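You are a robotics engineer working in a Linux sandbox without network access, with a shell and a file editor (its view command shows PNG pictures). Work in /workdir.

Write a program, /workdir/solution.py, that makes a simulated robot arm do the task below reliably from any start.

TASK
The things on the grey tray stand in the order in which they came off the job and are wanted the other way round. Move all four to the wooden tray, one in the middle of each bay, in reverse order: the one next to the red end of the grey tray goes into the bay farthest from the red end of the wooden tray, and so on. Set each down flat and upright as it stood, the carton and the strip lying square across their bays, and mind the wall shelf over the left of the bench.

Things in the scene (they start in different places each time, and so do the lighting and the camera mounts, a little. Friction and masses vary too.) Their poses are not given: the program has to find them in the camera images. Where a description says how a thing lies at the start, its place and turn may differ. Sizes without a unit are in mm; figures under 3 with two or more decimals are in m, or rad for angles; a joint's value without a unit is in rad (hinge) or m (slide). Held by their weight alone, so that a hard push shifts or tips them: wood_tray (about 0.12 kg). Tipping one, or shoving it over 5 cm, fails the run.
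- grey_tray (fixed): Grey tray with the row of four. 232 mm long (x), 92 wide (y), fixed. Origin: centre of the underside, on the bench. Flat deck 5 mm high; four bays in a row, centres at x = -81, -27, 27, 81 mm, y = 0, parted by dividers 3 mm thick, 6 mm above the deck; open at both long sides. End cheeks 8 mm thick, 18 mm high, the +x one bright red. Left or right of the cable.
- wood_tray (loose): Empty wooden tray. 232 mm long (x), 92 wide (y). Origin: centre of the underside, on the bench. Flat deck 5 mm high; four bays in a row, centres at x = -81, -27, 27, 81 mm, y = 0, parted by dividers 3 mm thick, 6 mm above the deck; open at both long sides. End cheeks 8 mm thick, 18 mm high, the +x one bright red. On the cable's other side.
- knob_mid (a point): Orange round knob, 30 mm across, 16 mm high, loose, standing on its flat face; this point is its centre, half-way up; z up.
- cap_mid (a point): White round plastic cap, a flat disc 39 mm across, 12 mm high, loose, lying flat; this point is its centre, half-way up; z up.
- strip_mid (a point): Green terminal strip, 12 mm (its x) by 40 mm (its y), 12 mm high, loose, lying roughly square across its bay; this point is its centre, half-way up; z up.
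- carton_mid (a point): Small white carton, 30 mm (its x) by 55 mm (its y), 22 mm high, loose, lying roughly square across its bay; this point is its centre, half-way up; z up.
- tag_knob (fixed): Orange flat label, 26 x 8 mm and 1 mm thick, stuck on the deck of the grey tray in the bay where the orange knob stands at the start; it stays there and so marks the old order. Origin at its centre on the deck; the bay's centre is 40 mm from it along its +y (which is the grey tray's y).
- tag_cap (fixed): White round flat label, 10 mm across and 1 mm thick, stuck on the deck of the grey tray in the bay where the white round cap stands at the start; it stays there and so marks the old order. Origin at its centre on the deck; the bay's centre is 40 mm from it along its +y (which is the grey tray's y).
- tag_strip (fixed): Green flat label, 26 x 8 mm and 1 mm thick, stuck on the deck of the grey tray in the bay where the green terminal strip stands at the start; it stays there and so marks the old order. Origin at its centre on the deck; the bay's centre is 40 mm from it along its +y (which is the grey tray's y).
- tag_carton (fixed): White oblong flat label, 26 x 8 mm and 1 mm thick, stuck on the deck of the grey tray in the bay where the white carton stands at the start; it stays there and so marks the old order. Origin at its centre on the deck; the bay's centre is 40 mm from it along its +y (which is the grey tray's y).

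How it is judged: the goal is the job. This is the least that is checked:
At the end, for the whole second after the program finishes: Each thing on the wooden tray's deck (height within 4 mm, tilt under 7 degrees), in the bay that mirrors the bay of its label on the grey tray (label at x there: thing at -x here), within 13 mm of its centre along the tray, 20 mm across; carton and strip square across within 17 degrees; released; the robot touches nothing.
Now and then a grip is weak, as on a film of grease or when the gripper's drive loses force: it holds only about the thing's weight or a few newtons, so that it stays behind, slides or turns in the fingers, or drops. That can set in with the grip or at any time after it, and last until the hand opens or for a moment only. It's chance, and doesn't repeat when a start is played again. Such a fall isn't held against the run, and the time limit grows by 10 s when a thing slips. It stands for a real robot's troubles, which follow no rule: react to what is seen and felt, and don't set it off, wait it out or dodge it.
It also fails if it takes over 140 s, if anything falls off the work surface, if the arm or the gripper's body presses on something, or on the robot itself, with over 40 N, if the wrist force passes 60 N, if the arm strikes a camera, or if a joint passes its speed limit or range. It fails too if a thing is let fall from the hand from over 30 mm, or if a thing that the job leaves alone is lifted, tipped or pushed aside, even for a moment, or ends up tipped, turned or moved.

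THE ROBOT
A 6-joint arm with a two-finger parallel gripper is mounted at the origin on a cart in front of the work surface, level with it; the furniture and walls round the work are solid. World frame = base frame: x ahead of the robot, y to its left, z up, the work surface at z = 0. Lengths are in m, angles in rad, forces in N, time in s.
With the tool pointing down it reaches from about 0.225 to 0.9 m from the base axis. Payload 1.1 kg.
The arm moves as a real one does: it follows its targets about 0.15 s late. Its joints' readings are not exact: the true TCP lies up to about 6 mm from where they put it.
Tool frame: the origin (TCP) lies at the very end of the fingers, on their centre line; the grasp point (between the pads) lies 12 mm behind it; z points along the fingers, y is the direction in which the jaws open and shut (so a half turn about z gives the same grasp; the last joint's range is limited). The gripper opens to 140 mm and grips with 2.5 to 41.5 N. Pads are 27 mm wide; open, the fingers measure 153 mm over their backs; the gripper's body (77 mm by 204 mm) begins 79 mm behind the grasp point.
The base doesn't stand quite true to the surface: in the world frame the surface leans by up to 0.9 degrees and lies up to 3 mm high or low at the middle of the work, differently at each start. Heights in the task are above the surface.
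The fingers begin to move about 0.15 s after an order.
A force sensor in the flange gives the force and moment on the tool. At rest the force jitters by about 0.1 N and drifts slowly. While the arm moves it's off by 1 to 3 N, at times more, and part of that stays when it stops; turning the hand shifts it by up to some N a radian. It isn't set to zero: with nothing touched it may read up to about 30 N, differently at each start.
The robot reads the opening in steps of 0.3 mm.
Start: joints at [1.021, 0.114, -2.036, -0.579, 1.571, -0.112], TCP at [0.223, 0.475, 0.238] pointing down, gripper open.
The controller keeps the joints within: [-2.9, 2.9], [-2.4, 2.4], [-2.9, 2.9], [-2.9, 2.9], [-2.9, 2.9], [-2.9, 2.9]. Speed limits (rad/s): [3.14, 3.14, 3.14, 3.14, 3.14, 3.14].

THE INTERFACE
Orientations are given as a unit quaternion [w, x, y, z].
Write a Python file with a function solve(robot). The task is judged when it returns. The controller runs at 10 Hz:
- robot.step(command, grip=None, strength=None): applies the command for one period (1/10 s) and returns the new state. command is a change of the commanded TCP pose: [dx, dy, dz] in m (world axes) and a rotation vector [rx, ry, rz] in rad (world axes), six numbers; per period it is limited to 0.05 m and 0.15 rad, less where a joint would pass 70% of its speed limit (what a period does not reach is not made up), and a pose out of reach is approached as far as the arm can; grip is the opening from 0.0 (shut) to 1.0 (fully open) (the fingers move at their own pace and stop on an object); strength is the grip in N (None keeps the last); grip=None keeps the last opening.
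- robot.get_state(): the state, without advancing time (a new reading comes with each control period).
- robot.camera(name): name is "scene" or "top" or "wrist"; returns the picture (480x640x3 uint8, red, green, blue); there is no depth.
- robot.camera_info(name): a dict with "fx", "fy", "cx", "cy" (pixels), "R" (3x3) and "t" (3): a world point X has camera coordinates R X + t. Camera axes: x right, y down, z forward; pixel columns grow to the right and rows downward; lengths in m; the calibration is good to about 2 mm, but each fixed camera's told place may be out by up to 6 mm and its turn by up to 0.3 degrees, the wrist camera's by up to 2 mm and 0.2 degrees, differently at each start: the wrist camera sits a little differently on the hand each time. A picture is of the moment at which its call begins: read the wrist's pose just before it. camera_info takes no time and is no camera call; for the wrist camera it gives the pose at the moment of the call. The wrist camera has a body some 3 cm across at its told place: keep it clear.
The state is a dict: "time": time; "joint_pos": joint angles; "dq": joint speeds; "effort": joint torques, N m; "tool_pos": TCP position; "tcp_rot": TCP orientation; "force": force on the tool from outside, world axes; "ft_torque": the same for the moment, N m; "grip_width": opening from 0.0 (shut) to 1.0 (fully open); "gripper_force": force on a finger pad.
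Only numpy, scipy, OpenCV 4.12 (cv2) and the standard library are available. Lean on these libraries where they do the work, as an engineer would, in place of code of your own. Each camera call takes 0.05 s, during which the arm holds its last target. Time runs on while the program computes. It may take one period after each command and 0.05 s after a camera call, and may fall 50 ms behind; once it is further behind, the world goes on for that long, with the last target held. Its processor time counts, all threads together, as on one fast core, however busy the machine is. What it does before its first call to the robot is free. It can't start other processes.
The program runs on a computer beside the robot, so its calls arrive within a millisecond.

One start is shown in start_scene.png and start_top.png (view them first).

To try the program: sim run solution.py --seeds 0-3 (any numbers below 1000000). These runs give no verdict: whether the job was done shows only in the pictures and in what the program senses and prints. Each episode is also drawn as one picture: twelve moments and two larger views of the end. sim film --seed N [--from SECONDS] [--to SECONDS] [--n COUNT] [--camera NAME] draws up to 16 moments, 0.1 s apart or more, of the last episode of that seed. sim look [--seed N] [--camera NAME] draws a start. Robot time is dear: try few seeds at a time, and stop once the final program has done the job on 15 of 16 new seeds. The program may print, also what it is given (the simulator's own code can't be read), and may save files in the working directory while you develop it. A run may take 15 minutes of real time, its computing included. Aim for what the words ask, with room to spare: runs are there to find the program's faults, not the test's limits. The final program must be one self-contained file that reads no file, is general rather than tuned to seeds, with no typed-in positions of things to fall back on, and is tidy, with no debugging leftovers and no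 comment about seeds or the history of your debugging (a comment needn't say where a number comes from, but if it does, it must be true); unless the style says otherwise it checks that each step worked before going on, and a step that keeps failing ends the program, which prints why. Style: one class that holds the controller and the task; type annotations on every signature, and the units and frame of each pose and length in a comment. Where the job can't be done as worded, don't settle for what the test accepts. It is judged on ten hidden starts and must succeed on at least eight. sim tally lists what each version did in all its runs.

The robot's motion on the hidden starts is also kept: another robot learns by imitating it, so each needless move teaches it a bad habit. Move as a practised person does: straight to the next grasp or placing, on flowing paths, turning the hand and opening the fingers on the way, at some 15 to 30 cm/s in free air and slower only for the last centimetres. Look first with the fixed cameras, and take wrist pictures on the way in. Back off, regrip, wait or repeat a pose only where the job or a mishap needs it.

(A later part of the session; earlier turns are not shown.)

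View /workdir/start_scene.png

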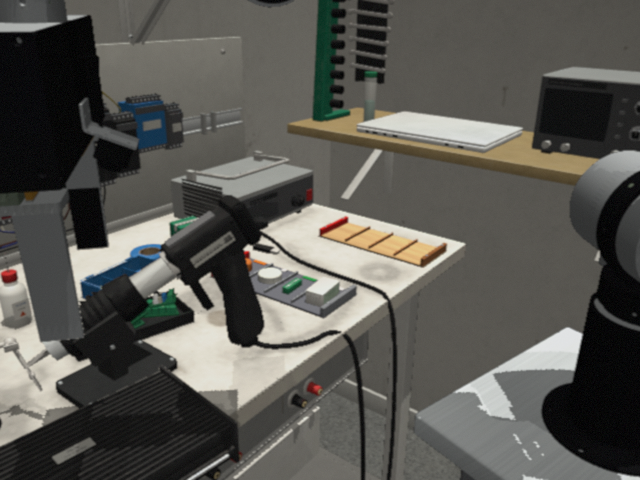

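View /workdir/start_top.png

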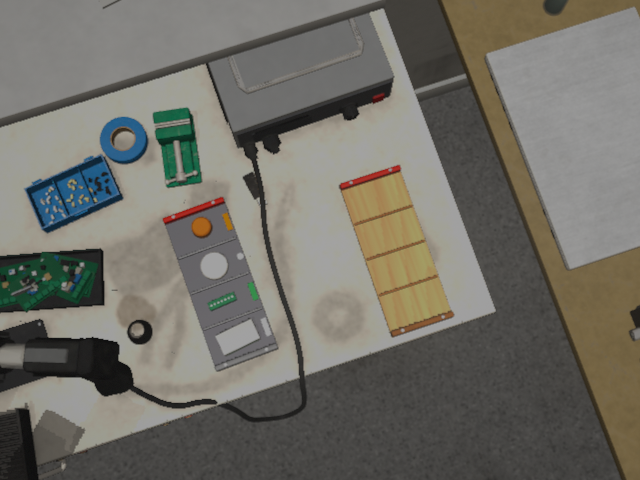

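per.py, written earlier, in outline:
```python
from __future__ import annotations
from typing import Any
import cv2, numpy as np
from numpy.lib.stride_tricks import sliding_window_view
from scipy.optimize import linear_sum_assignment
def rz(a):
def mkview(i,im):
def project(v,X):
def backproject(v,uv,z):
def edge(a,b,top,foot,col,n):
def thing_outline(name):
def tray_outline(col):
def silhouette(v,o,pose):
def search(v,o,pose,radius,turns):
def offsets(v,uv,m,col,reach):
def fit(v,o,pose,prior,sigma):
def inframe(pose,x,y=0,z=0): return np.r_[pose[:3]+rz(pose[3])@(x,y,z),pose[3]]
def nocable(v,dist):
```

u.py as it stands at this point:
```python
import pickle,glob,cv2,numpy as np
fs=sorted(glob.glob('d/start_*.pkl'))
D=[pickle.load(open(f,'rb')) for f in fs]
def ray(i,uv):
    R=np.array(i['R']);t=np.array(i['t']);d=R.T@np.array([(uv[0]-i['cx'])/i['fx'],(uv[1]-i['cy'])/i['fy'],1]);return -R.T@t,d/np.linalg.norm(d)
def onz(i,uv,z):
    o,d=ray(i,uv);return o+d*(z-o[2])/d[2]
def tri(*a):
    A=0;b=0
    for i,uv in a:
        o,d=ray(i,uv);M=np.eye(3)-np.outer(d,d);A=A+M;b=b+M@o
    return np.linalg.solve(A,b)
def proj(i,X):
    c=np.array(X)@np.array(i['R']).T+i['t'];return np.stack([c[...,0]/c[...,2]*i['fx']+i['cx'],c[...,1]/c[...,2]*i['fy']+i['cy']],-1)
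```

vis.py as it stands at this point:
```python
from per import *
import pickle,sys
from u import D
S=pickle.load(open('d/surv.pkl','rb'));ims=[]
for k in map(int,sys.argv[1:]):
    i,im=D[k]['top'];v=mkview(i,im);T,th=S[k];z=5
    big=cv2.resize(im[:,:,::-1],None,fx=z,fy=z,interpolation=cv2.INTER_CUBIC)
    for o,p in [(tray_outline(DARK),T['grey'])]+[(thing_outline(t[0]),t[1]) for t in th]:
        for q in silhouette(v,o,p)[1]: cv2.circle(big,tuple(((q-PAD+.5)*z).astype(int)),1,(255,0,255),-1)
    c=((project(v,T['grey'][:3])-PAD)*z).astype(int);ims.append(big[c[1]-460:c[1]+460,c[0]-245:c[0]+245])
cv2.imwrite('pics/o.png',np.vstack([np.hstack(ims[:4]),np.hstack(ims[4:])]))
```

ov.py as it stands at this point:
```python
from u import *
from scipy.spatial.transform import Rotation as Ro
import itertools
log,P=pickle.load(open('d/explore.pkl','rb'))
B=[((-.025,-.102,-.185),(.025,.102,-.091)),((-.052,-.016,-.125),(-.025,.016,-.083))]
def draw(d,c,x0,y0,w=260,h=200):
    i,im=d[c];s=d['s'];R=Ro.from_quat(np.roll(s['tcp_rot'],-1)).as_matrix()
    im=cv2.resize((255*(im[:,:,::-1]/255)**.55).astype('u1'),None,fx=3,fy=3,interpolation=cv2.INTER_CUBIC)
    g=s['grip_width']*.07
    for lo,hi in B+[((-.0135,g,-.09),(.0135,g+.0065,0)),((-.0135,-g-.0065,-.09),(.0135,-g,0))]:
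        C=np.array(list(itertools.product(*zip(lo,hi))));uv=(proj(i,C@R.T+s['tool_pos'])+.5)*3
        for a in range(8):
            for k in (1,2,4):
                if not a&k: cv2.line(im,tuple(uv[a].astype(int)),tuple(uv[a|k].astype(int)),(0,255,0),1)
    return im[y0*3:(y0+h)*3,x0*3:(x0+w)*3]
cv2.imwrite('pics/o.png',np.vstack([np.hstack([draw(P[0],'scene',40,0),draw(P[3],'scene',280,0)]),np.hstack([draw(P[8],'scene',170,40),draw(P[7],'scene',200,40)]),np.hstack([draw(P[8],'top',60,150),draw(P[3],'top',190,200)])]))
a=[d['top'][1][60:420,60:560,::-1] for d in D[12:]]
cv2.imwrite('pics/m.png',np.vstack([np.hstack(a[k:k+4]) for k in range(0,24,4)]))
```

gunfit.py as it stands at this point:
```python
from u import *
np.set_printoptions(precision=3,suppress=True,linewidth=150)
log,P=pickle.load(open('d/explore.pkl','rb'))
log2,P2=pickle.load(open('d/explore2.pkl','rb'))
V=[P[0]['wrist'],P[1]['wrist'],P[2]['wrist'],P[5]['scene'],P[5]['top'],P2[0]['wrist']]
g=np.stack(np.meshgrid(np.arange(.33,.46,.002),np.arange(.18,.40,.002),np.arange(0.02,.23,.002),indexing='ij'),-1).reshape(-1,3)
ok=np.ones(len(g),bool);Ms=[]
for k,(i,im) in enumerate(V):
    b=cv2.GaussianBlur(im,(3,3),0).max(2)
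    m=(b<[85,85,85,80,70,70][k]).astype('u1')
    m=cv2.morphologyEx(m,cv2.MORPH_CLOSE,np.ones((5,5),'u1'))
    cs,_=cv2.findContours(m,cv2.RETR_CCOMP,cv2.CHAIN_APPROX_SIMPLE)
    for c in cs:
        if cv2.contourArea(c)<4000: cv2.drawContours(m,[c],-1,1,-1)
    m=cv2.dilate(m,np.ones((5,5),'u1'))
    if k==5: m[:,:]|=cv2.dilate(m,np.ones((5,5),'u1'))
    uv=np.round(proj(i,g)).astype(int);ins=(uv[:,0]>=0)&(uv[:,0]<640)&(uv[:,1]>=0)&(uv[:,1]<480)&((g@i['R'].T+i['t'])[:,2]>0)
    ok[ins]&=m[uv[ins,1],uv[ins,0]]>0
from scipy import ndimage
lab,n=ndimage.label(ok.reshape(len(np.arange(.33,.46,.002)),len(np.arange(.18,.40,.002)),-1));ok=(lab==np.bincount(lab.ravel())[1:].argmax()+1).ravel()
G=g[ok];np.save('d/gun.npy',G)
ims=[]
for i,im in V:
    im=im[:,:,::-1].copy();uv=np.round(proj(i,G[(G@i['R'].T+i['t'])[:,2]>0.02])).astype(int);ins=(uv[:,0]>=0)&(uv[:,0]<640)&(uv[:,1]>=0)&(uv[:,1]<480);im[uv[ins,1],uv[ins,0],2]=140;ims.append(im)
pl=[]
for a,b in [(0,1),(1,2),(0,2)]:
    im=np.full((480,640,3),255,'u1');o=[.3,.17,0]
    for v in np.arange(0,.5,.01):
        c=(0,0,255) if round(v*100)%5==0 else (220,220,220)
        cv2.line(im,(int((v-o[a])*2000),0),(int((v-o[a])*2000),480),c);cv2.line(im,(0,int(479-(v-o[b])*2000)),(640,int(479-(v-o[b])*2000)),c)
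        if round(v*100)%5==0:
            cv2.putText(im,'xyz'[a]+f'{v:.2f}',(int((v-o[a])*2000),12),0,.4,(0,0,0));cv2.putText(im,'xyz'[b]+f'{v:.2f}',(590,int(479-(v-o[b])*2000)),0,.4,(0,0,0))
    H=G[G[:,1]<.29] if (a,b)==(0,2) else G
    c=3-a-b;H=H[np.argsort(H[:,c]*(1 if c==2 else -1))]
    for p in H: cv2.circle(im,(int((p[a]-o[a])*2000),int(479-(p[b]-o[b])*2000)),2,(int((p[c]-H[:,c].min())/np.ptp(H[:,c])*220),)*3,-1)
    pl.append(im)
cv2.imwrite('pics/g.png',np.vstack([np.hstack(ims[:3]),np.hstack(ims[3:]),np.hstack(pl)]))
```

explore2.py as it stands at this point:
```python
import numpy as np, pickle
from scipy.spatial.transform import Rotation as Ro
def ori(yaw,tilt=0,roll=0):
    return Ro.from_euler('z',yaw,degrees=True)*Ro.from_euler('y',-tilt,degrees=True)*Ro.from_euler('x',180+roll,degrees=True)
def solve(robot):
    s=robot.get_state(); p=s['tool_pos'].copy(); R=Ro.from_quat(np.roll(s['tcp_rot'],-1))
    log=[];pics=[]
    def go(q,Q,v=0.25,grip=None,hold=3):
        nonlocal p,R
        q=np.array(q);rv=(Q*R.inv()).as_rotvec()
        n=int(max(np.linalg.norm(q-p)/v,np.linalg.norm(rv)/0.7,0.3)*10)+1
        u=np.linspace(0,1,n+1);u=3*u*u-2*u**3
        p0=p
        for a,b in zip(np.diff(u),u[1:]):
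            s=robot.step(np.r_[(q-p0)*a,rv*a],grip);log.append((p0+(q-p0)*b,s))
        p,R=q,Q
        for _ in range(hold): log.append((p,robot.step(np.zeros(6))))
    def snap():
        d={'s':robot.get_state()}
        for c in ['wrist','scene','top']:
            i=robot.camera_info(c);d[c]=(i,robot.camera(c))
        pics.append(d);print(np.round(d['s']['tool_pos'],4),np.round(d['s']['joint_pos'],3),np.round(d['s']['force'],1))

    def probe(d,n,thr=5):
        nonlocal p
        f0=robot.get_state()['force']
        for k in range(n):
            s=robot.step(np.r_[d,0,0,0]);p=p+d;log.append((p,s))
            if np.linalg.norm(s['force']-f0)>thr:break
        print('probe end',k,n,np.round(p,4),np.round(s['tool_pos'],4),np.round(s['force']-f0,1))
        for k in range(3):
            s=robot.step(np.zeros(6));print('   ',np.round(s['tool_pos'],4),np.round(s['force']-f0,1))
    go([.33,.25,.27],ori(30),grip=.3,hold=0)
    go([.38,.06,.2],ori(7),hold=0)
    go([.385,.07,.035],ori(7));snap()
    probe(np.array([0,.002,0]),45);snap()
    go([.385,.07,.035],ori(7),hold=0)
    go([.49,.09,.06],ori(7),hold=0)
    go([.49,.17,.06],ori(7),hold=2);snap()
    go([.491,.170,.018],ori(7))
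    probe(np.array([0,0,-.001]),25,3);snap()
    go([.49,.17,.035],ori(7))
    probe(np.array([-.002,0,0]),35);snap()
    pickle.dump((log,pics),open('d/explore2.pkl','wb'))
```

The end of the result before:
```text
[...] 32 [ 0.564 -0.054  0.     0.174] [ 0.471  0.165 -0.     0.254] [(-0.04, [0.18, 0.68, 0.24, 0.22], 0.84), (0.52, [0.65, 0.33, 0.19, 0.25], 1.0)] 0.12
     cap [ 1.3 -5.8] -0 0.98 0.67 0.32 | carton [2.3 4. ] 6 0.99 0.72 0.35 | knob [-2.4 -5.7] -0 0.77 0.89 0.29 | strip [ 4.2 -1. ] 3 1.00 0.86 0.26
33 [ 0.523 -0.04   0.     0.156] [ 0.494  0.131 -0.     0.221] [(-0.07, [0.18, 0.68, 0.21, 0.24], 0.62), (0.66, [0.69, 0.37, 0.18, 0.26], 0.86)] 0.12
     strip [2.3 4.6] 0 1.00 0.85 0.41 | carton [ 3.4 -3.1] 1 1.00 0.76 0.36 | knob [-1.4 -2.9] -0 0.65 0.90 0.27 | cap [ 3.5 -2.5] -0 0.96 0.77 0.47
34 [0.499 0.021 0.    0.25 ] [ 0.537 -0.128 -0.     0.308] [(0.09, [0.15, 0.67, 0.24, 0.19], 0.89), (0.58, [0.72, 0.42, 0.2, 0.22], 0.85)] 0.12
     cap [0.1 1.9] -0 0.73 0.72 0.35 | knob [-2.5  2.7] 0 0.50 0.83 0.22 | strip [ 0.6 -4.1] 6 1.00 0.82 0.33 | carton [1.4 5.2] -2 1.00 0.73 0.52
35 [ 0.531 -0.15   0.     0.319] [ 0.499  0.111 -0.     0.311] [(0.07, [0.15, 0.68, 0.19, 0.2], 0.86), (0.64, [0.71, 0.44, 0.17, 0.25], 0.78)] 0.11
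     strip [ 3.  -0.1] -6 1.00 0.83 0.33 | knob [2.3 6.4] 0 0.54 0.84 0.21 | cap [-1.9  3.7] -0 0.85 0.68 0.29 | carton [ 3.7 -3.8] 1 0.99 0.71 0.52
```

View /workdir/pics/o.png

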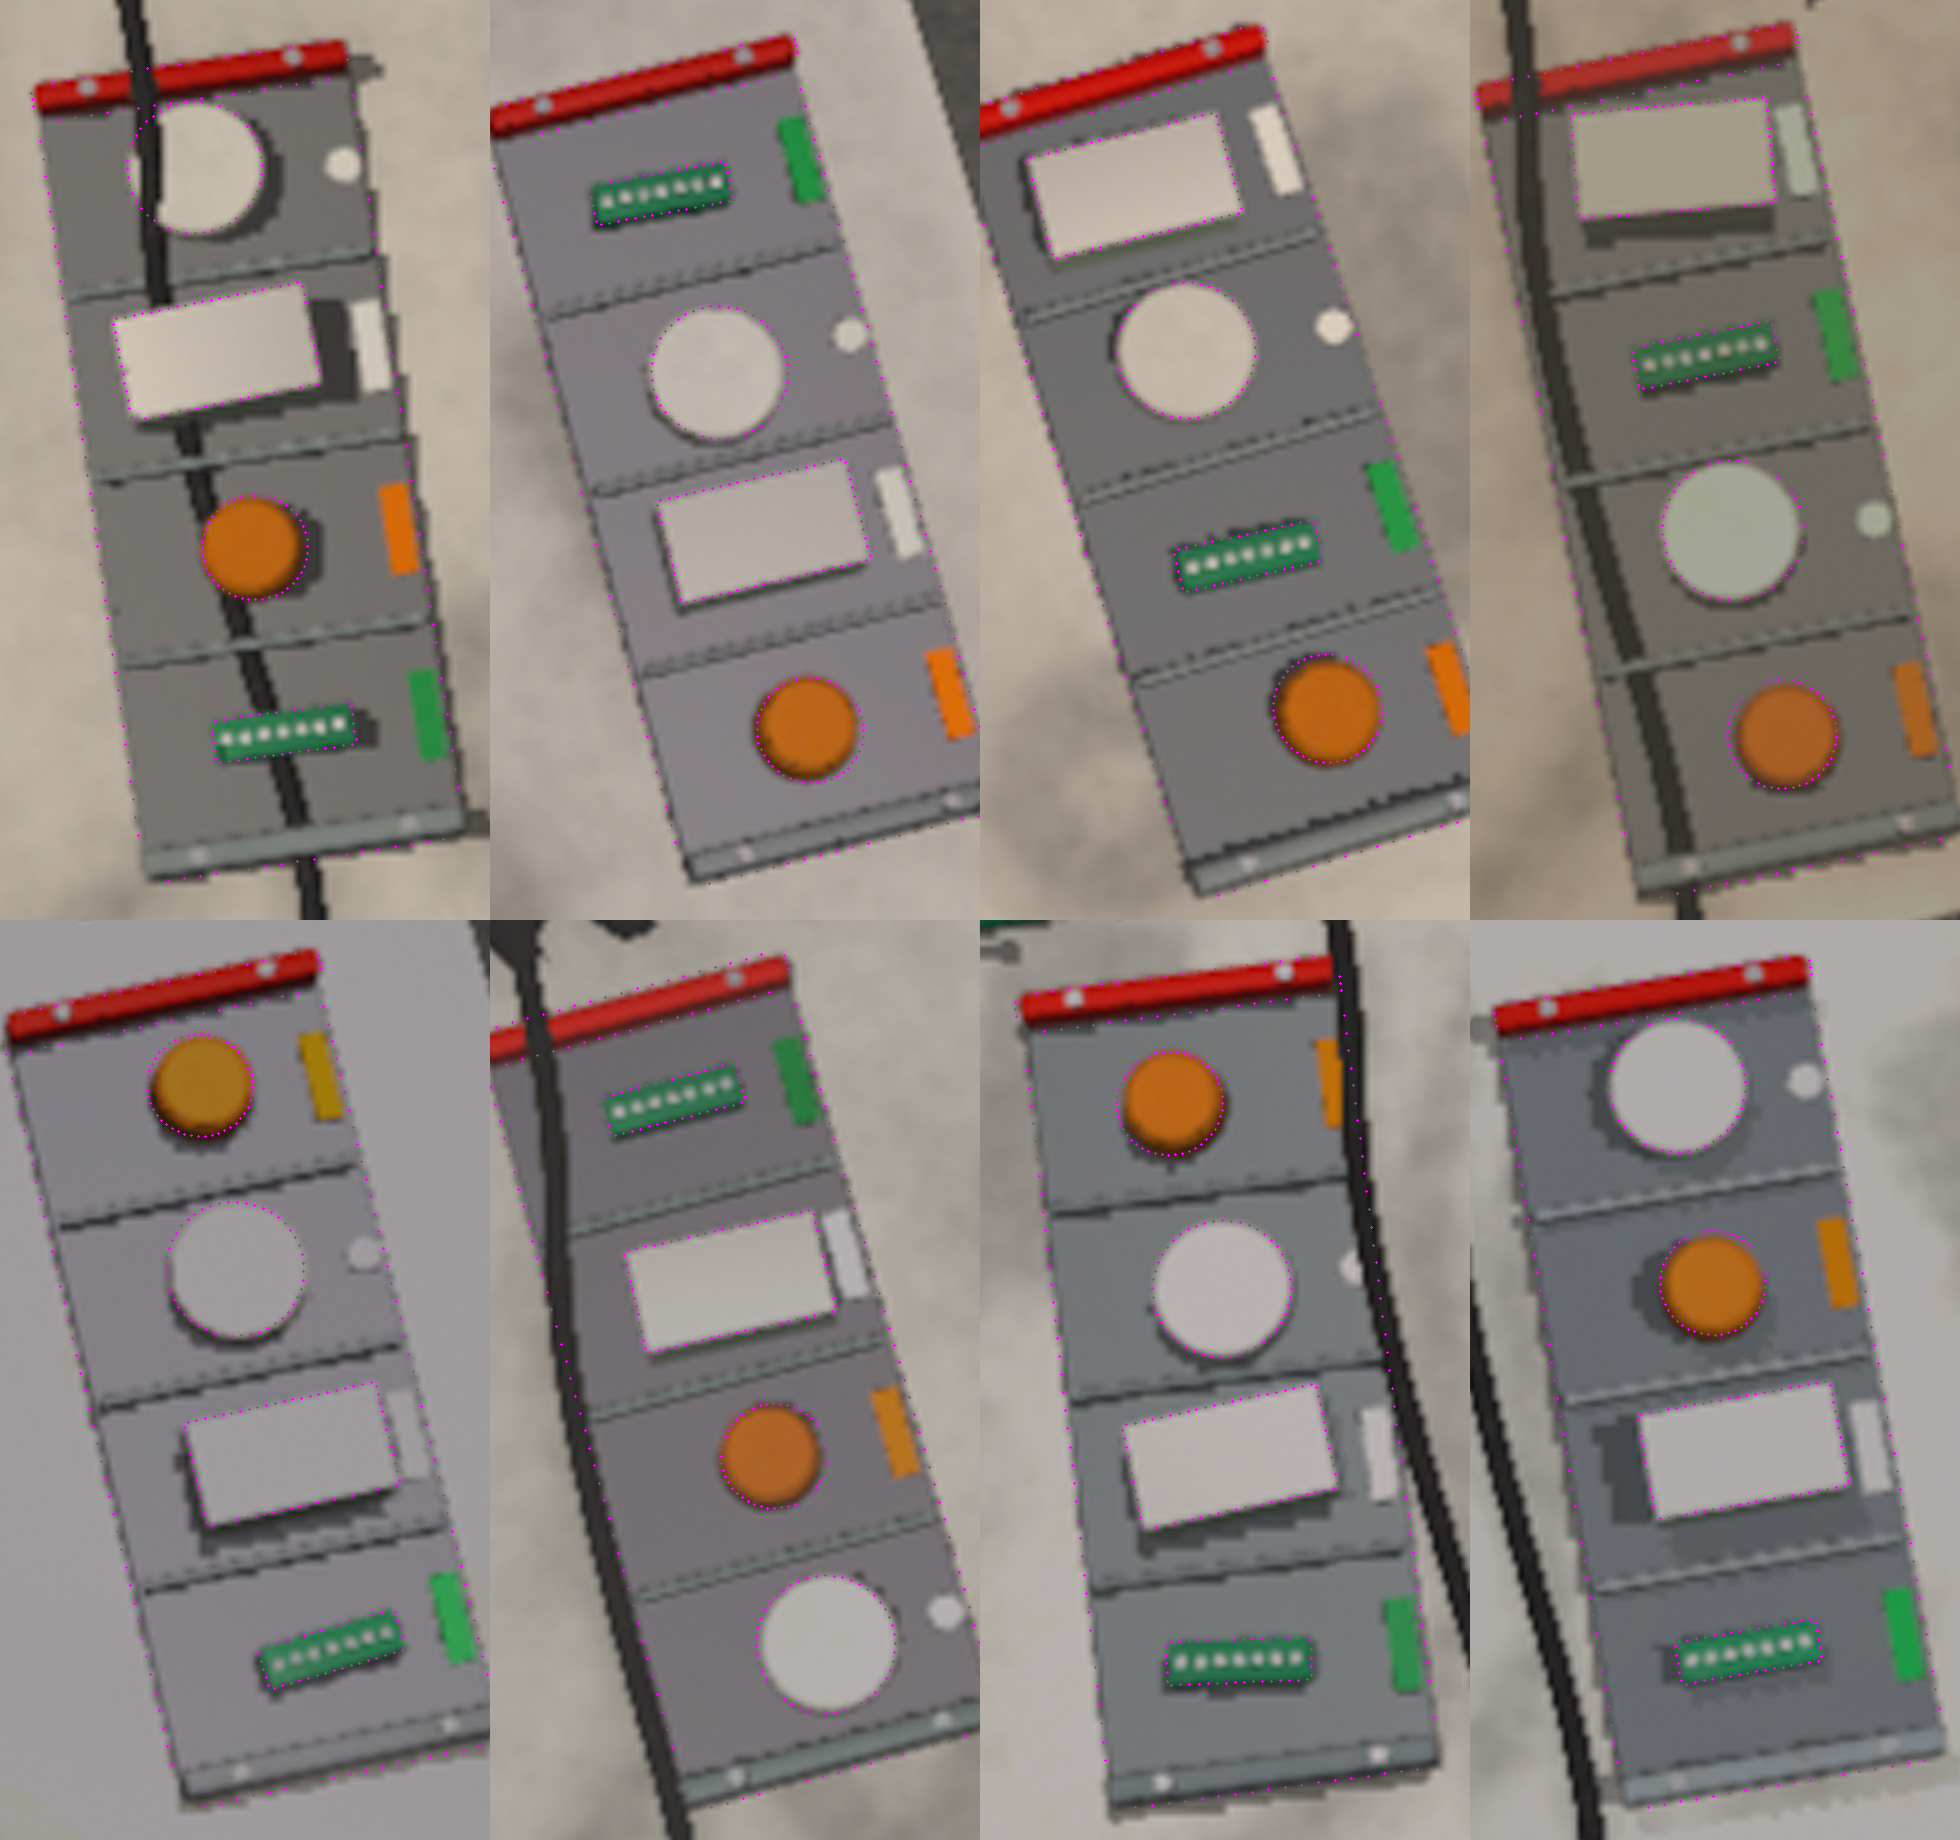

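```bash
cd /workdir; cat > cal.py <<'E'
from per import *
import pickle
from u import D
from scipy.spatial.transform import Rotation as Ro
from scipy.optimize import least_squares
np.set_printoptions(precision=4,suppress=True,linewidth=200)
S=pickle.load(open('d/surv.pkl','rb'))
P=pickle.load(open('d/explore.pkl','rb'))[1];P2=pickle.load(open('d/explore2.pkl','rb'))[1]
# pads
def padpts(g,w,tip,root):
    o=[]
    for sg in (-1,1):
        c=np.array([(w,sg*g,-root),(w,sg*g,-tip),(-w,sg*g,-tip),(-w,sg*g,-root)])
        for a,b in zip(c,c[1:]):
            for u in np.linspace(.12,.88,12): o.append(np.r_[a+(b-a)*u,(b-a)*sg])
    return np.array(o)
X=[]
for k,d in enumerate(D):
    v=mkview(*d['wrist']);s=d['s'];R=Ro.from_quat(np.roll(s['tcp_rot'],-1)).as_matrix()
    def uvs(x):
        o=padpts(.07,.0122+x[3],0,.055);p=(o[:,:3]+x[:3])@R.T+s['tool_pos'];uv=project(v,p);t=project(v,p+.01*o[:,3:]@R.T)-uv;m=np.c_[-t[:,1],t[:,0]];return uv,m/np.linalg.norm(m,axis=1,keepdims=True)
    x=np.zeros(4)
    for reach in (9,4,2):
        uv,m=uvs(x);dd,ok,_=offsets(v,uv,m,np.tile(DARK,(len(uv),1)),reach)
        r=least_squares(lambda y:(((uvs(y/1000)[0]-uv)*m).sum(1)-dd)[ok],x*1000,loss='cauchy',f_scale=reach/4);x=r.x/1000
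    X.append(np.r_[x*1000,ok.sum(),np.median(abs(r.fun))])
    if k==3: print(r.fun.round(1))
X=np.array(X);print(X[:8],X.mean(0),X.std(0),X.min(0),X.max(0),sep='\n')
# bench
bo=np.vstack([edge((0,0),(.3,0),0,0,(.5,.5,0),30),edge((0,.42),(0,0),0,0,(.5,.5,0),40)])
B=[];E=[]
for k,d in enumerate(D):
    v=mkview(*d['top']);sc,p=search(v,bo,np.array([.44,-.29,0,.262]),.025,np.radians([-1,0,1]));p,su,_=fit(v,bo,p,p,np.array([.01,.01,1e-5,.1]));B.append(np.r_[p,sc,su])
    # gun rear / shelves in the bench frame
    def line(a,b,z,col,reach=8):
        uv0=silhouette(v,edge(a,b,z,z,col,30),p);dd,ok,_=offsets(v,*uv0[1:],reach);q=backproject(v,uv0[1]+dd[:,None]*uv0[2],z)[ok];return np.median((q-p[:3])@rz(p[3]),0)
    E.append([line((.35,-.035),(0,-.035),.15,WARM)[1],line((.015,.58),(.015,.62),.16,DARK)[0],line((.335,.22),(.335,.07),.093,(.5,.5,0))[0],line((.27,.45),(.27,.15),.5,DARK,25)[0],(rz(-p[3])@(v['eye']-p[:3]))[0]])
B=np.array(B);print(B.mean(0),B.std(0),B[:,4:].min(0),B[3]);E=np.array(E);print(E.mean(0),E.std(0));print(E[np.argsort(E[:,4])][:,3:].T)
T,th=S[3];print(T)
ims=[]
for d in [P[1],P[2],P[4],P[5],P[6],P[7],P[8],P2[0],P2[2],P2[3]]:
    i,im=d['wrist'];v=mkview(i,im);vc=nocable(v,v['eye'][2]);big=cv2.resize(im[:,:,::-1],None,fx=2,fy=2,interpolation=cv2.INTER_CUBIC);print(d['s']['tool_pos'])
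    for n,col in [('grey',DARK),('wood',WARM)]:
        o=tray_outline(col);sc,p=search(vc,o,T[n],.015,[-.01,0,.01])
        if sc<.15: continue
        p,su,se=fit(vc,o,p,p,np.array([.01,.01,.005,.05]));print('   ',n,(p-T[n])*1000,round(sc,2),round(su,2),se)
        for q in silhouette(v,o,p)[1]: cv2.circle(big,tuple(((q-PAD+.5)*2).astype(int)),1,(255,0,255),-1)
        if n=='grey':
            for t in th:
                o=thing_outline(t[0]);sc,q=search(v,o,t[1]+p-T[n],.008,[0]);q,su,se=fit(v,o,q,q,np.array([.01,.01,1e-4,.2]));print('       ',t[0],(q-t[1])*1000,round(sc,2),round(su,2),se)
                for q in silhouette(v,o,q)[1]: cv2.circle(big,tuple(((q-PAD+.5)*2).astype(int)),1,(255,0,255),-1)
    ims.append(big)
cv2.imwrite('pics/o.png',np.hstack([ims[3][:700,500:950],ims[4][:900,600:1100][:700],ims[5][:700,:450],ims[8][:700,350:950]]))
E
python3 cal.py
```

View /workdir/pics/o.png

```text
[-0.1 -0.1 -0.1 -0.1 -0.   0.2 -0.   0.1  0.   0.2  0.2  0.4  0.4  0.1 -0.9  0.5  0.7 -0.7  0.5  0.1 -0.6 -0.2  0.1 -0.5  0.1  0.2  0.3  0.1  0.  -0.1 -0.1 -0.   0.   0.  -0.1 -0.1 -0.3 -0.1 -0.2
 -0.3 -0.2  0.1 -0.1  0.1  0.1  0.2  0.1  0.3  0.1  0.1 -0.3  0.1 -0.3  0.   0.2  0.  -0.1  0.1 -0.   0.   0.  -0.2  0.  -0.1 -0.1 -0.1 -0.1  0.1  0.3  0.   0.  -0. ]
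[[ 0.6824 -0.4151 -2.4845  1.1157 72.      0.0927]
 [ 0.9771 -2.2976 -2.1864  1.1848 71.      0.2559]
 [ 0.4014 -0.8292 -2.3097  1.2489 71.      0.1954]
 [ 1.8297 -0.9359 -2.9264  1.0533 72.      0.0963]
 [ 3.118  -0.5886 -1.5068  1.0535 71.      0.1654]
 [ 2.1987 -0.8517 -0.2561  1.1735 71.      0.1564]
 [ 1.6912 -0.3832 -3.4669  1.0865 72.      0.1384]
 [ 1.6765 -1.4082 -2.5907  1.065  71.      0.1204]]
[ 1.5442 -1.0924 -2.3955  1.1255 71.1667  0.1597]
[0.8986 0.7635 0.8803 0.0586 0.5528 0.0437]
[ 0.1764 -2.8259 -4.009   1.0533 70.      0.0805]
[ 3.4932  0.3388 -0.2561  1.2769 72.      0.2559]
[ 0.4383 -0.2841 -0.      0.2618  0.7868  0.9901] [0.0037 0.0044 0.     0.0025 0.0119 0.0081] [0.7479 0.9714] [ 0.439  -0.2903  0.      0.2625  0.7876  0.9857]
[    nan     nan  0.3437  0.2763 -0.061 ] [   nan    nan 0.0009 0.0053 0.019 ]
[[ 0.271   0.2713  0.2754  0.2713  0.2725  0.2721  0.2734  0.2773  0.2773  0.275   0.2755  0.2753  0.2755  0.27    0.2829  0.2808  0.2785  0.275   0.2714  0.2815  0.2701  0.283   0.2741  0.279
   0.2778  0.2805  0.2797  0.2562  0.2776  0.2758  0.2818  0.2835  0.2783  0.2836  0.281   0.2812]
 [-0.1016 -0.0988 -0.0878 -0.0865 -0.0851 -0.0794 -0.0778 -0.0778 -0.0776 -0.0747 -0.0732 -0.0681 -0.0678 -0.0672 -0.0661 -0.0644 -0.0634 -0.063  -0.062  -0.0607 -0.0586 -0.0542 -0.052  -0.0509
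  -0.0504 -0.0482 -0.0455 -0.0435 -0.042  -0.0405 -0.0404 -0.0373 -0.0354 -0.035  -0.0289 -0.0283]]
{'grey': array([ 0.5818, -0.1606, -0.    ,  0.2336]), 'wood': array([ 0.463 ,  0.1687, -0.    ,  0.1323])}
[0.3803 0.2011 0.2711]
    wood [ 0.0892  7.9364 -1.975   5.9175] 0.54 0.86 108
[0.3605 0.051  0.2712]
    grey [-9.1734  3.9789 -0.0617 -0.7226] 0.17 1.0 31
        knob [-4.447  10.5742 -0.0617 -0.7226] 0.0 0.0 0
        carton [-4.4525 10.3997 -0.0617 -0.7226] 0.0 0.0 0
        cap [-4.2743 10.5331 -0.0617 -0.7226] 0.0 0.0 0
        strip [-4.2029 10.4991 -0.0617 -0.7226] 0.0 0.0 0
    wood [-0.5546  8.2758 -3.6087 11.7061] 0.51 0.97 113
[ 0.4985 -0.0983  0.2009]
    grey [ 1.7702  7.8708 -0.1264  1.4972] 0.6 0.85 126
        knob [ 3.7385 10.3368 -0.1266  1.4972] 0.69 0.48 48
        carton [ 1.2534  7.929  -0.1296  1.9281] 0.67 1.0 68
        cap [ 0.9463  8.6698 -0.1286  1.4972] 0.66 0.75 48
        strip [ 1.7835  8.0365 -0.1264  1.3331] 0.78 0.74 42
    wood [-0.8772 11.071  -2.9825 15.3385] 0.24 0.96 47
[ 0.5183 -0.159   0.1208]
    grey [3.8905 8.1725 0.8381 4.0354] 0.39 0.99 87
        knob [7.8774 9.2807 0.8383 4.0354] 0.76 0.54 48
        carton [2.0617 8.02   0.8319 1.7697] 0.71 1.0 68
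        cap [1.2808 8.5518 0.8372 4.0354] 0.59 0.42 48
        strip [ 1.0709  7.8907  0.8379 -2.9208] 0.42 0.95 22
[ 0.5583 -0.1189  0.061 ]
    grey [4.5901 8.6372 0.7743 2.3811] 0.43 0.88 101
        knob [7.3279 8.7084 0.7749 2.3811] 0.47 0.44 48
        carton [ 1.6197 10.0165  0.7739  6.3764] 0.39 0.63 68
        cap [2.0726 9.5012 0.7689 2.3811] 0.67 0.75 48
        strip [ 2.4742  8.3732  0.774  -2.0914] 0.81 1.0 42
[0.4791 0.0309 0.1205]
    wood [-0.1054 10.4621 -4.9565 14.0991] 0.42 0.96 97
[0.4683 0.1312 0.1205]
    wood [ 0.859   8.5948 -2.3366 12.6492] 0.41 0.87 110
[0.3856 0.0702 0.0368]
    wood [ 0.0568  9.1025 -3.2898 16.8167] 0.24 0.95 66
[0.49   0.1688 0.0611]
    wood [ 0.2206  8.4884 -0.5941  6.3962] 0.49 0.73 111
[0.4925 0.1709 0.0048]
    wood [ 1.4047  8.6013 -0.1833  9.3932] 0.4 0.68 92
numpy/_core/fromnumeric.py:3860: RuntimeWarning: Mean of empty slice.
  return _methods._mean(a, axis=axis, dtype=dtype,
numpy/_core/_methods.py:136: RuntimeWarning: invalid value encountered in divide
  ret = um.true_divide(
```

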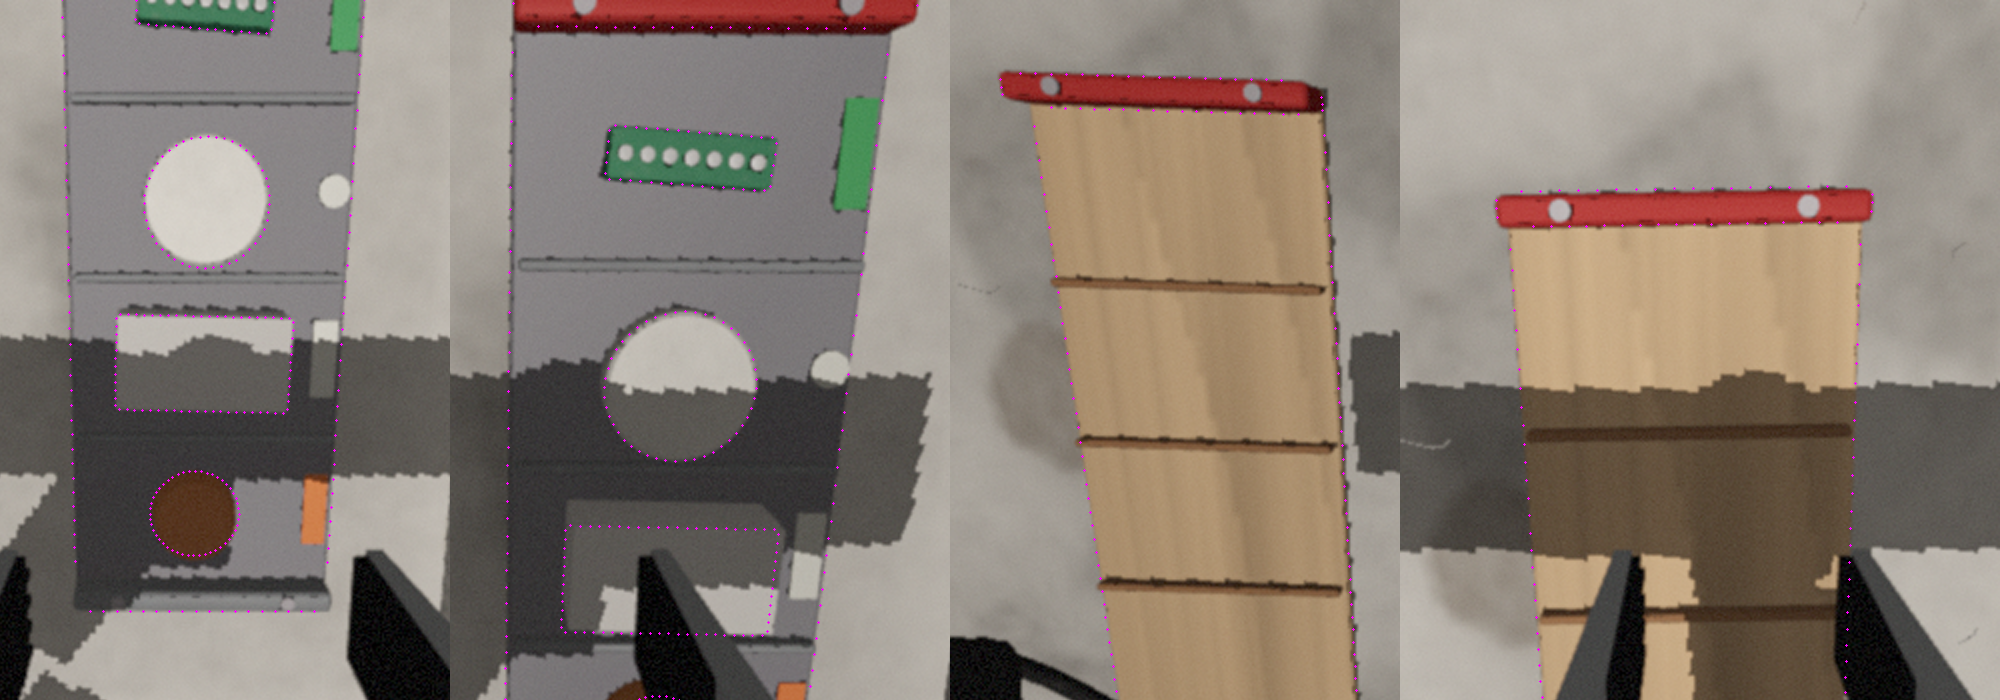

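```bash
cd /workdir; python3 - <<'E'
s=open('explore2.py').read()
s=s[:s.index("    go([.33,.25")]+'''
    go([.33,.25,.27],ori(30),grip=.2,hold=0)
    go([.38,.06,.2],ori(-40),hold=0)
    go([.385,.14,.035],ori(-90))
    probe(np.array([0,.0015,0]),35,3)
    go([.385,.1,.05],ori(-90),hold=0)
    go([.55,-.05,.06],ori(-75),hold=0)
    go([.69,-.055,.028],ori(-75))
    probe(np.array([0,0,-.0015]),25,3);snap()
    go([.6,-.055,.06],ori(-75),hold=0)
    go([.55,-.165,.06],ori(15))
    probe(np.array([.259,-.966,0])*.0015,30,3);snap()
    pickle.dump((log,pics),open('d/explore3.pkl','wb'))
'''
s=s.replace("go([.69,-.055,.028],ori(-75))","go([.69,-.05,.03],ori(-75),grip=0.)").replace("probe(np.array([0,0,-.0015]),25,3)","probe(np.array([0,0,-.0015]),22,3)").replace("print('   ',np.round(s['tool_pos'],4),np.round(s['force']-f0,1))","print('   ',np.round(s['tool_pos'],4),np.round(s['force']-f0,1),np.round(s['ft_torque']-m0,2))").replace("f0=robot.get_state()['force']","f0=robot.get_state()['force'];m0=robot.get_state()['ft_torque']")
open('explore3.py','w').write(s)
E
sim run explore3.py --seeds 3
```

```text
seed 3: ran (18.3 s)
  peaks (forces smoothed over 0.04 s; joint_speed as a share of its limit): {'wrist_N': 10.11, 'joint_speed': 0.39}
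  printed:
    probe end 18 35 [0.385  0.1685 0.035 ] [0.3851 0.1662 0.0358] [ 0.7 -5.3 -1.1]
        [0.3847 0.1664 0.0354] [ 0.2 -9.2 -1.2] [-0.93  0.04 -0.05]
        [0.3844 0.1665 0.0352] [-0.  -9.7 -0.9] [-0.98  0.07 -0.04]
        [0.3844 0.1665 0.0351] [-0.2 -9.7 -0.9] [-0.98  0.07 -0.04]
    probe end 10 22 [ 0.69   -0.05    0.0135] [ 0.6911 -0.0494  0.0173] [-0.8  0.1  3.1]
        [ 0.6919 -0.0495  0.017 ] [-1.3  0.5  5.8] [ 0.08 -0.25  0.03]
        [ 0.6922 -0.0496  0.0169] [-1.9  0.2  6.5] [ 0.1  -0.28  0.02]
        [ 0.6923 -0.0496  0.0169] [-1.7  0.1  6.4] [ 0.08 -0.3   0.03]
    [ 0.6923 -0.0496  0.0169] [-0.155  0.787 -1.715 -0.938  1.568  1.154] [-0.4 -3.7  6.3]
    probe end 29 30 [ 0.5617 -0.2085  0.06  ] [ 0.5615 -0.2058  0.0611] [-0.2 -0.3  0.1]
        [ 0.5619 -0.2072  0.0611] [-0.5 -0.2  0.3] [-0.03  0.01  0.01]
        [ 0.562  -0.2077  0.0611] [-0.4 -0.3  0. ] [-0.02  0.02 -0.01]
        [ 0.562  -0.2078  0.0611] [-0.5 -0.3 -0. ] [-0.01  0.01 -0.01]
    [ 0.562  -0.2078  0.0611] [-0.453  0.57  -1.998 -1.     1.572 -0.715] [ 3.3 -1.7 -0.1]
seed 3 drawn, picture: /workdir/pics/film_39_3.png
1 run
```

```bash
cd /workdir; python3 -c "
from u import *
log,P=pickle.load(open('d/explore3.pkl','rb'))
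z=lambda a:cv2.resize(a[:,:,::-1],None,fx=3,fy=3,interpolation=cv2.INTER_CUBIC)
cv2.imwrite(f'pics/e2.png',np.vstack([np.hstack([z(P[k]['scene'][1][60:280,200:520]),z(P[k]['top'][1][20:240,260:580])]) for k in (0,1)]))
"
```

View /workdir/pics/e2.png

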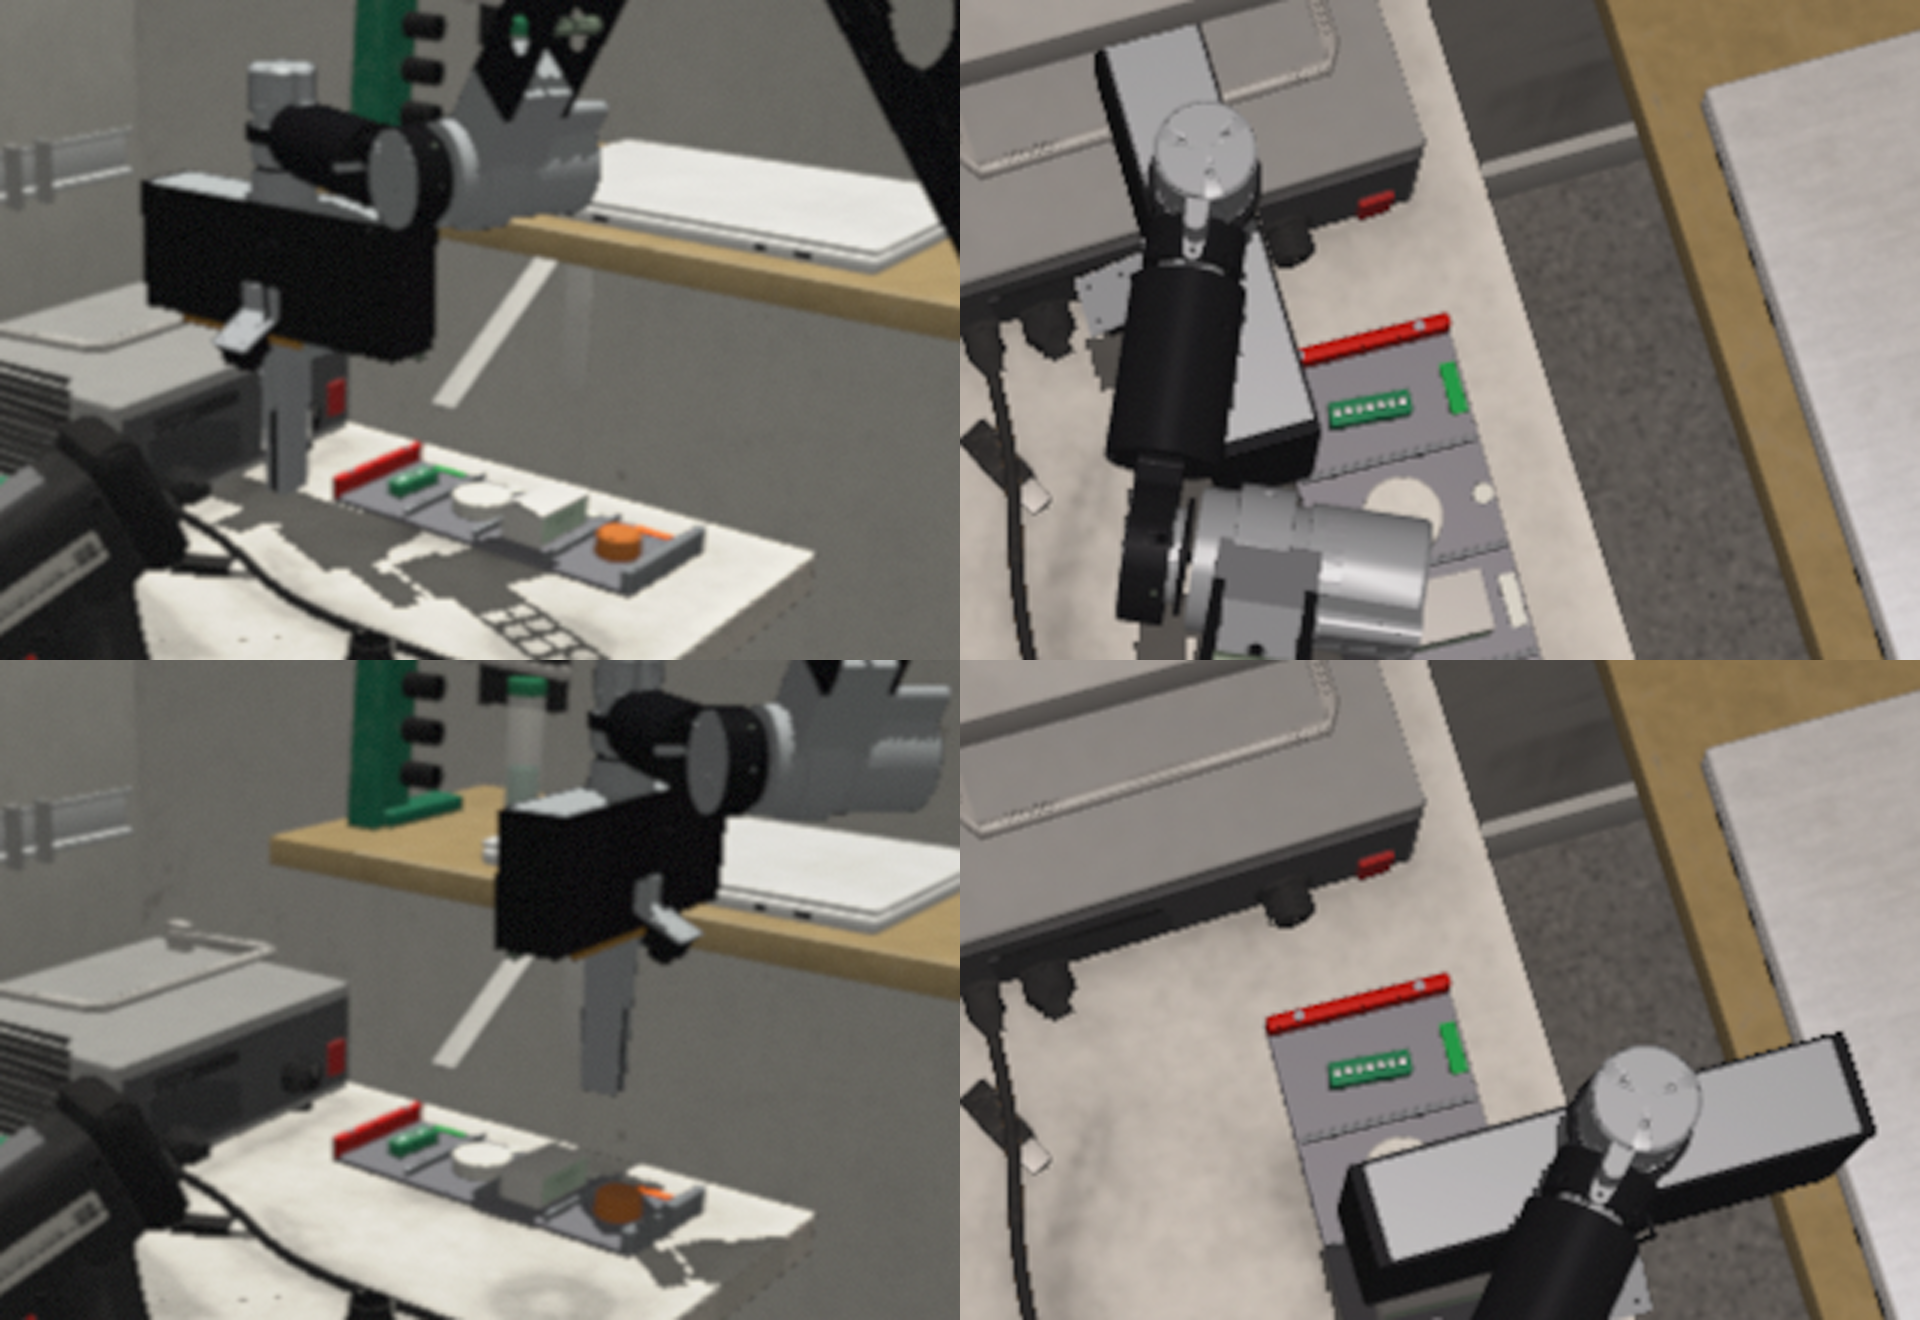

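```bash
cd /workdir; python3 - <<'E'
s=open('explore3.py').read()
s=s[:s.index("    go([.33,.25")]+'''
    go([.33,.25,.27],ori(30),grip=0.,hold=0)
    go([.45,.05,.2],ori(-40),hold=0)
    go([.657,-.045,.025],ori(-75))
    probe(np.array([0,0,-.0015]),20,3);snap()
    go([.6,-.055,.05],ori(-75),hold=0)
    go([.55,-.165,.045],ori(15),hold=0)
    go([.585,-.16,.033],ori(15))
    probe(np.array([.259,-.966,0])*.0015,30,3);snap()
    pickle.dump((log,pics),open('d/explore4.pkl','wb'))
'''
open('explore4.py','w').write(s)
E
sim run explore4.py --seeds 3
```

```text
seed 3: ran (13.4 s)
  peaks (forces smoothed over 0.04 s; joint_speed as a share of its limit): {'wrist_N': 30.89, 'joint_speed': 0.37}
  printed:
    probe end 17 20 [ 0.657 -0.045 -0.002] [ 0.6574 -0.0444  0.002 ] [-12.1   2.   15.9]
        [ 0.6574 -0.0444  0.0019] [-18.5   2.8  23. ] [0.57 3.91 0.05]
        [ 0.6574 -0.0444  0.0019] [-19.    3.1  23.5] [0.58 4.04 0.03]
        [ 0.6574 -0.0444  0.0019] [-19.3   3.3  23.6] [0.6  4.08 0.03]
    [ 0.6574 -0.0444  0.0019] [-0.156  0.77  -1.824 -1.026  1.568  1.153] [-18.1  -0.7  24.1]
    probe end 15 30 [ 0.5912 -0.1832  0.033 ] [ 0.591 -0.18   0.034] [-1.6  5.1  1.1]
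        [ 0.591  -0.1799  0.0336] [-3.1  7.2  1.4] [0.43 0.19 0.01]
        [ 0.5911 -0.1798  0.0335] [-3.8  8.2  1.9] [ 0.47  0.24 -0.  ]
        [ 0.5911 -0.1798  0.0335] [-3.8  8.2  1.9] [ 0.48  0.26 -0.03]
    [ 0.5911 -0.1798  0.0335] [-0.392  0.653 -1.948 -1.03   1.574 -0.656] [-0.3  6.6  2.1]
seed 3 drawn, picture: /workdir/pics/film_40_3.png
1 run
```

```bash
cd /workdir; cat > cal2.py <<'E'
from per import *
from u import D
np.set_printoptions(precision=4,suppress=True,linewidth=200)
bo=np.vstack([edge((0,0),(.3,0),0,0,(.5,.5,0),30),edge((0,.42),(0,0),0,0,(.5,.5,0),40)])
E=[];A=[]
for k,d in enumerate(D):
    v=mkview(*d['top']);sc,p=search(v,bo,np.array([.44,-.29,0,.262]),.025,np.radians([-1,0,1]));p,su,_=fit(v,bo,p,p,np.array([.01,.01,1e-5,.1]))
    def line(a,b,z,col,reach=8):
        uv0=silhouette(v,edge(a,b,z,z,col,30),p);dd,ok,_=offsets(v,*uv0[1:],reach);q=backproject(v,uv0[1]+dd[:,None]*uv0[2],z)[ok];return np.median((q-p[:3])@rz(p[3]),0)
    eye=rz(-p[3])@(v['eye']-p[:3])
    E.append([line((.275,.44),(.275,.3),.5,DARK,25)[0],eye[0],eye[2]])
    g=np.stack(np.meshgrid(np.arange(.45,-.05,-.001),np.arange(.68,-.12,-.001),[.155],indexing='ij'),-1)[:,:,0]
    A.append(cv2.remap(v['img'],project(v,g@rz(p[3]).T+p[:3]).astype('f4'),None,1))
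E=np.array(E)
for h in np.arange(.36,.64,.02):
    x=E[:,1]+(E[:,0]-E[:,1])*(E[:,2]-h)/(E[:,2]-.5);print(round(h,2),np.median(x).round(4),(np.median(abs(x-np.median(x)))*1000).round(2),(x.std()*1000).round(2))
im=cv2.resize(np.nan_to_num(np.nanmean(A,0))[:,:,::-1].astype('u1'),None,fx=2,fy=2)
c=np.array([.1155,.617,0])+np.array([[.029,.13,0],[.029,-.13,0],[-.029,-.13,0],[-.029,.13,0]])@rz(np.radians(-21)).T
cv2.polylines(im,[np.c_[(.68-c[:,1])*2000,(.45-c[:,0])*2000].astype('i4')],True,(0,255,0));cv2.line(im,(int((.68+.042)*2000),0),(int((.68+.042)*2000),1000),(0,255,0))
cv2.imwrite('pics/o.png',im)
print(rz(-.262)@[.3965-.44,.3435+.282,0])
E
python3 cal2.py 2>/dev/null
```

View /workdir/pics/o.png

```text
0.36 0.3329 2.71 3.54
0.38 0.3249 2.84 3.49
0.4 0.3168 2.6 3.48
0.42 0.3085 2.63 3.52
0.44 0.3003 2.84 3.61
0.46 0.2927 3.18 3.74
0.48 0.2846 3.46 3.9
0.5 0.2766 3.72 4.1
0.52 0.2685 3.9 4.33
0.54 0.2605 4.08 4.58
0.56 0.2524 4.25 4.85
0.58 0.2445 4.61 5.14
0.6 0.2368 4.8 5.44
0.62 0.2289 4.88 5.76
0.64 0.221 4.87 6.09
[0.12   0.6154 0.    ]
```

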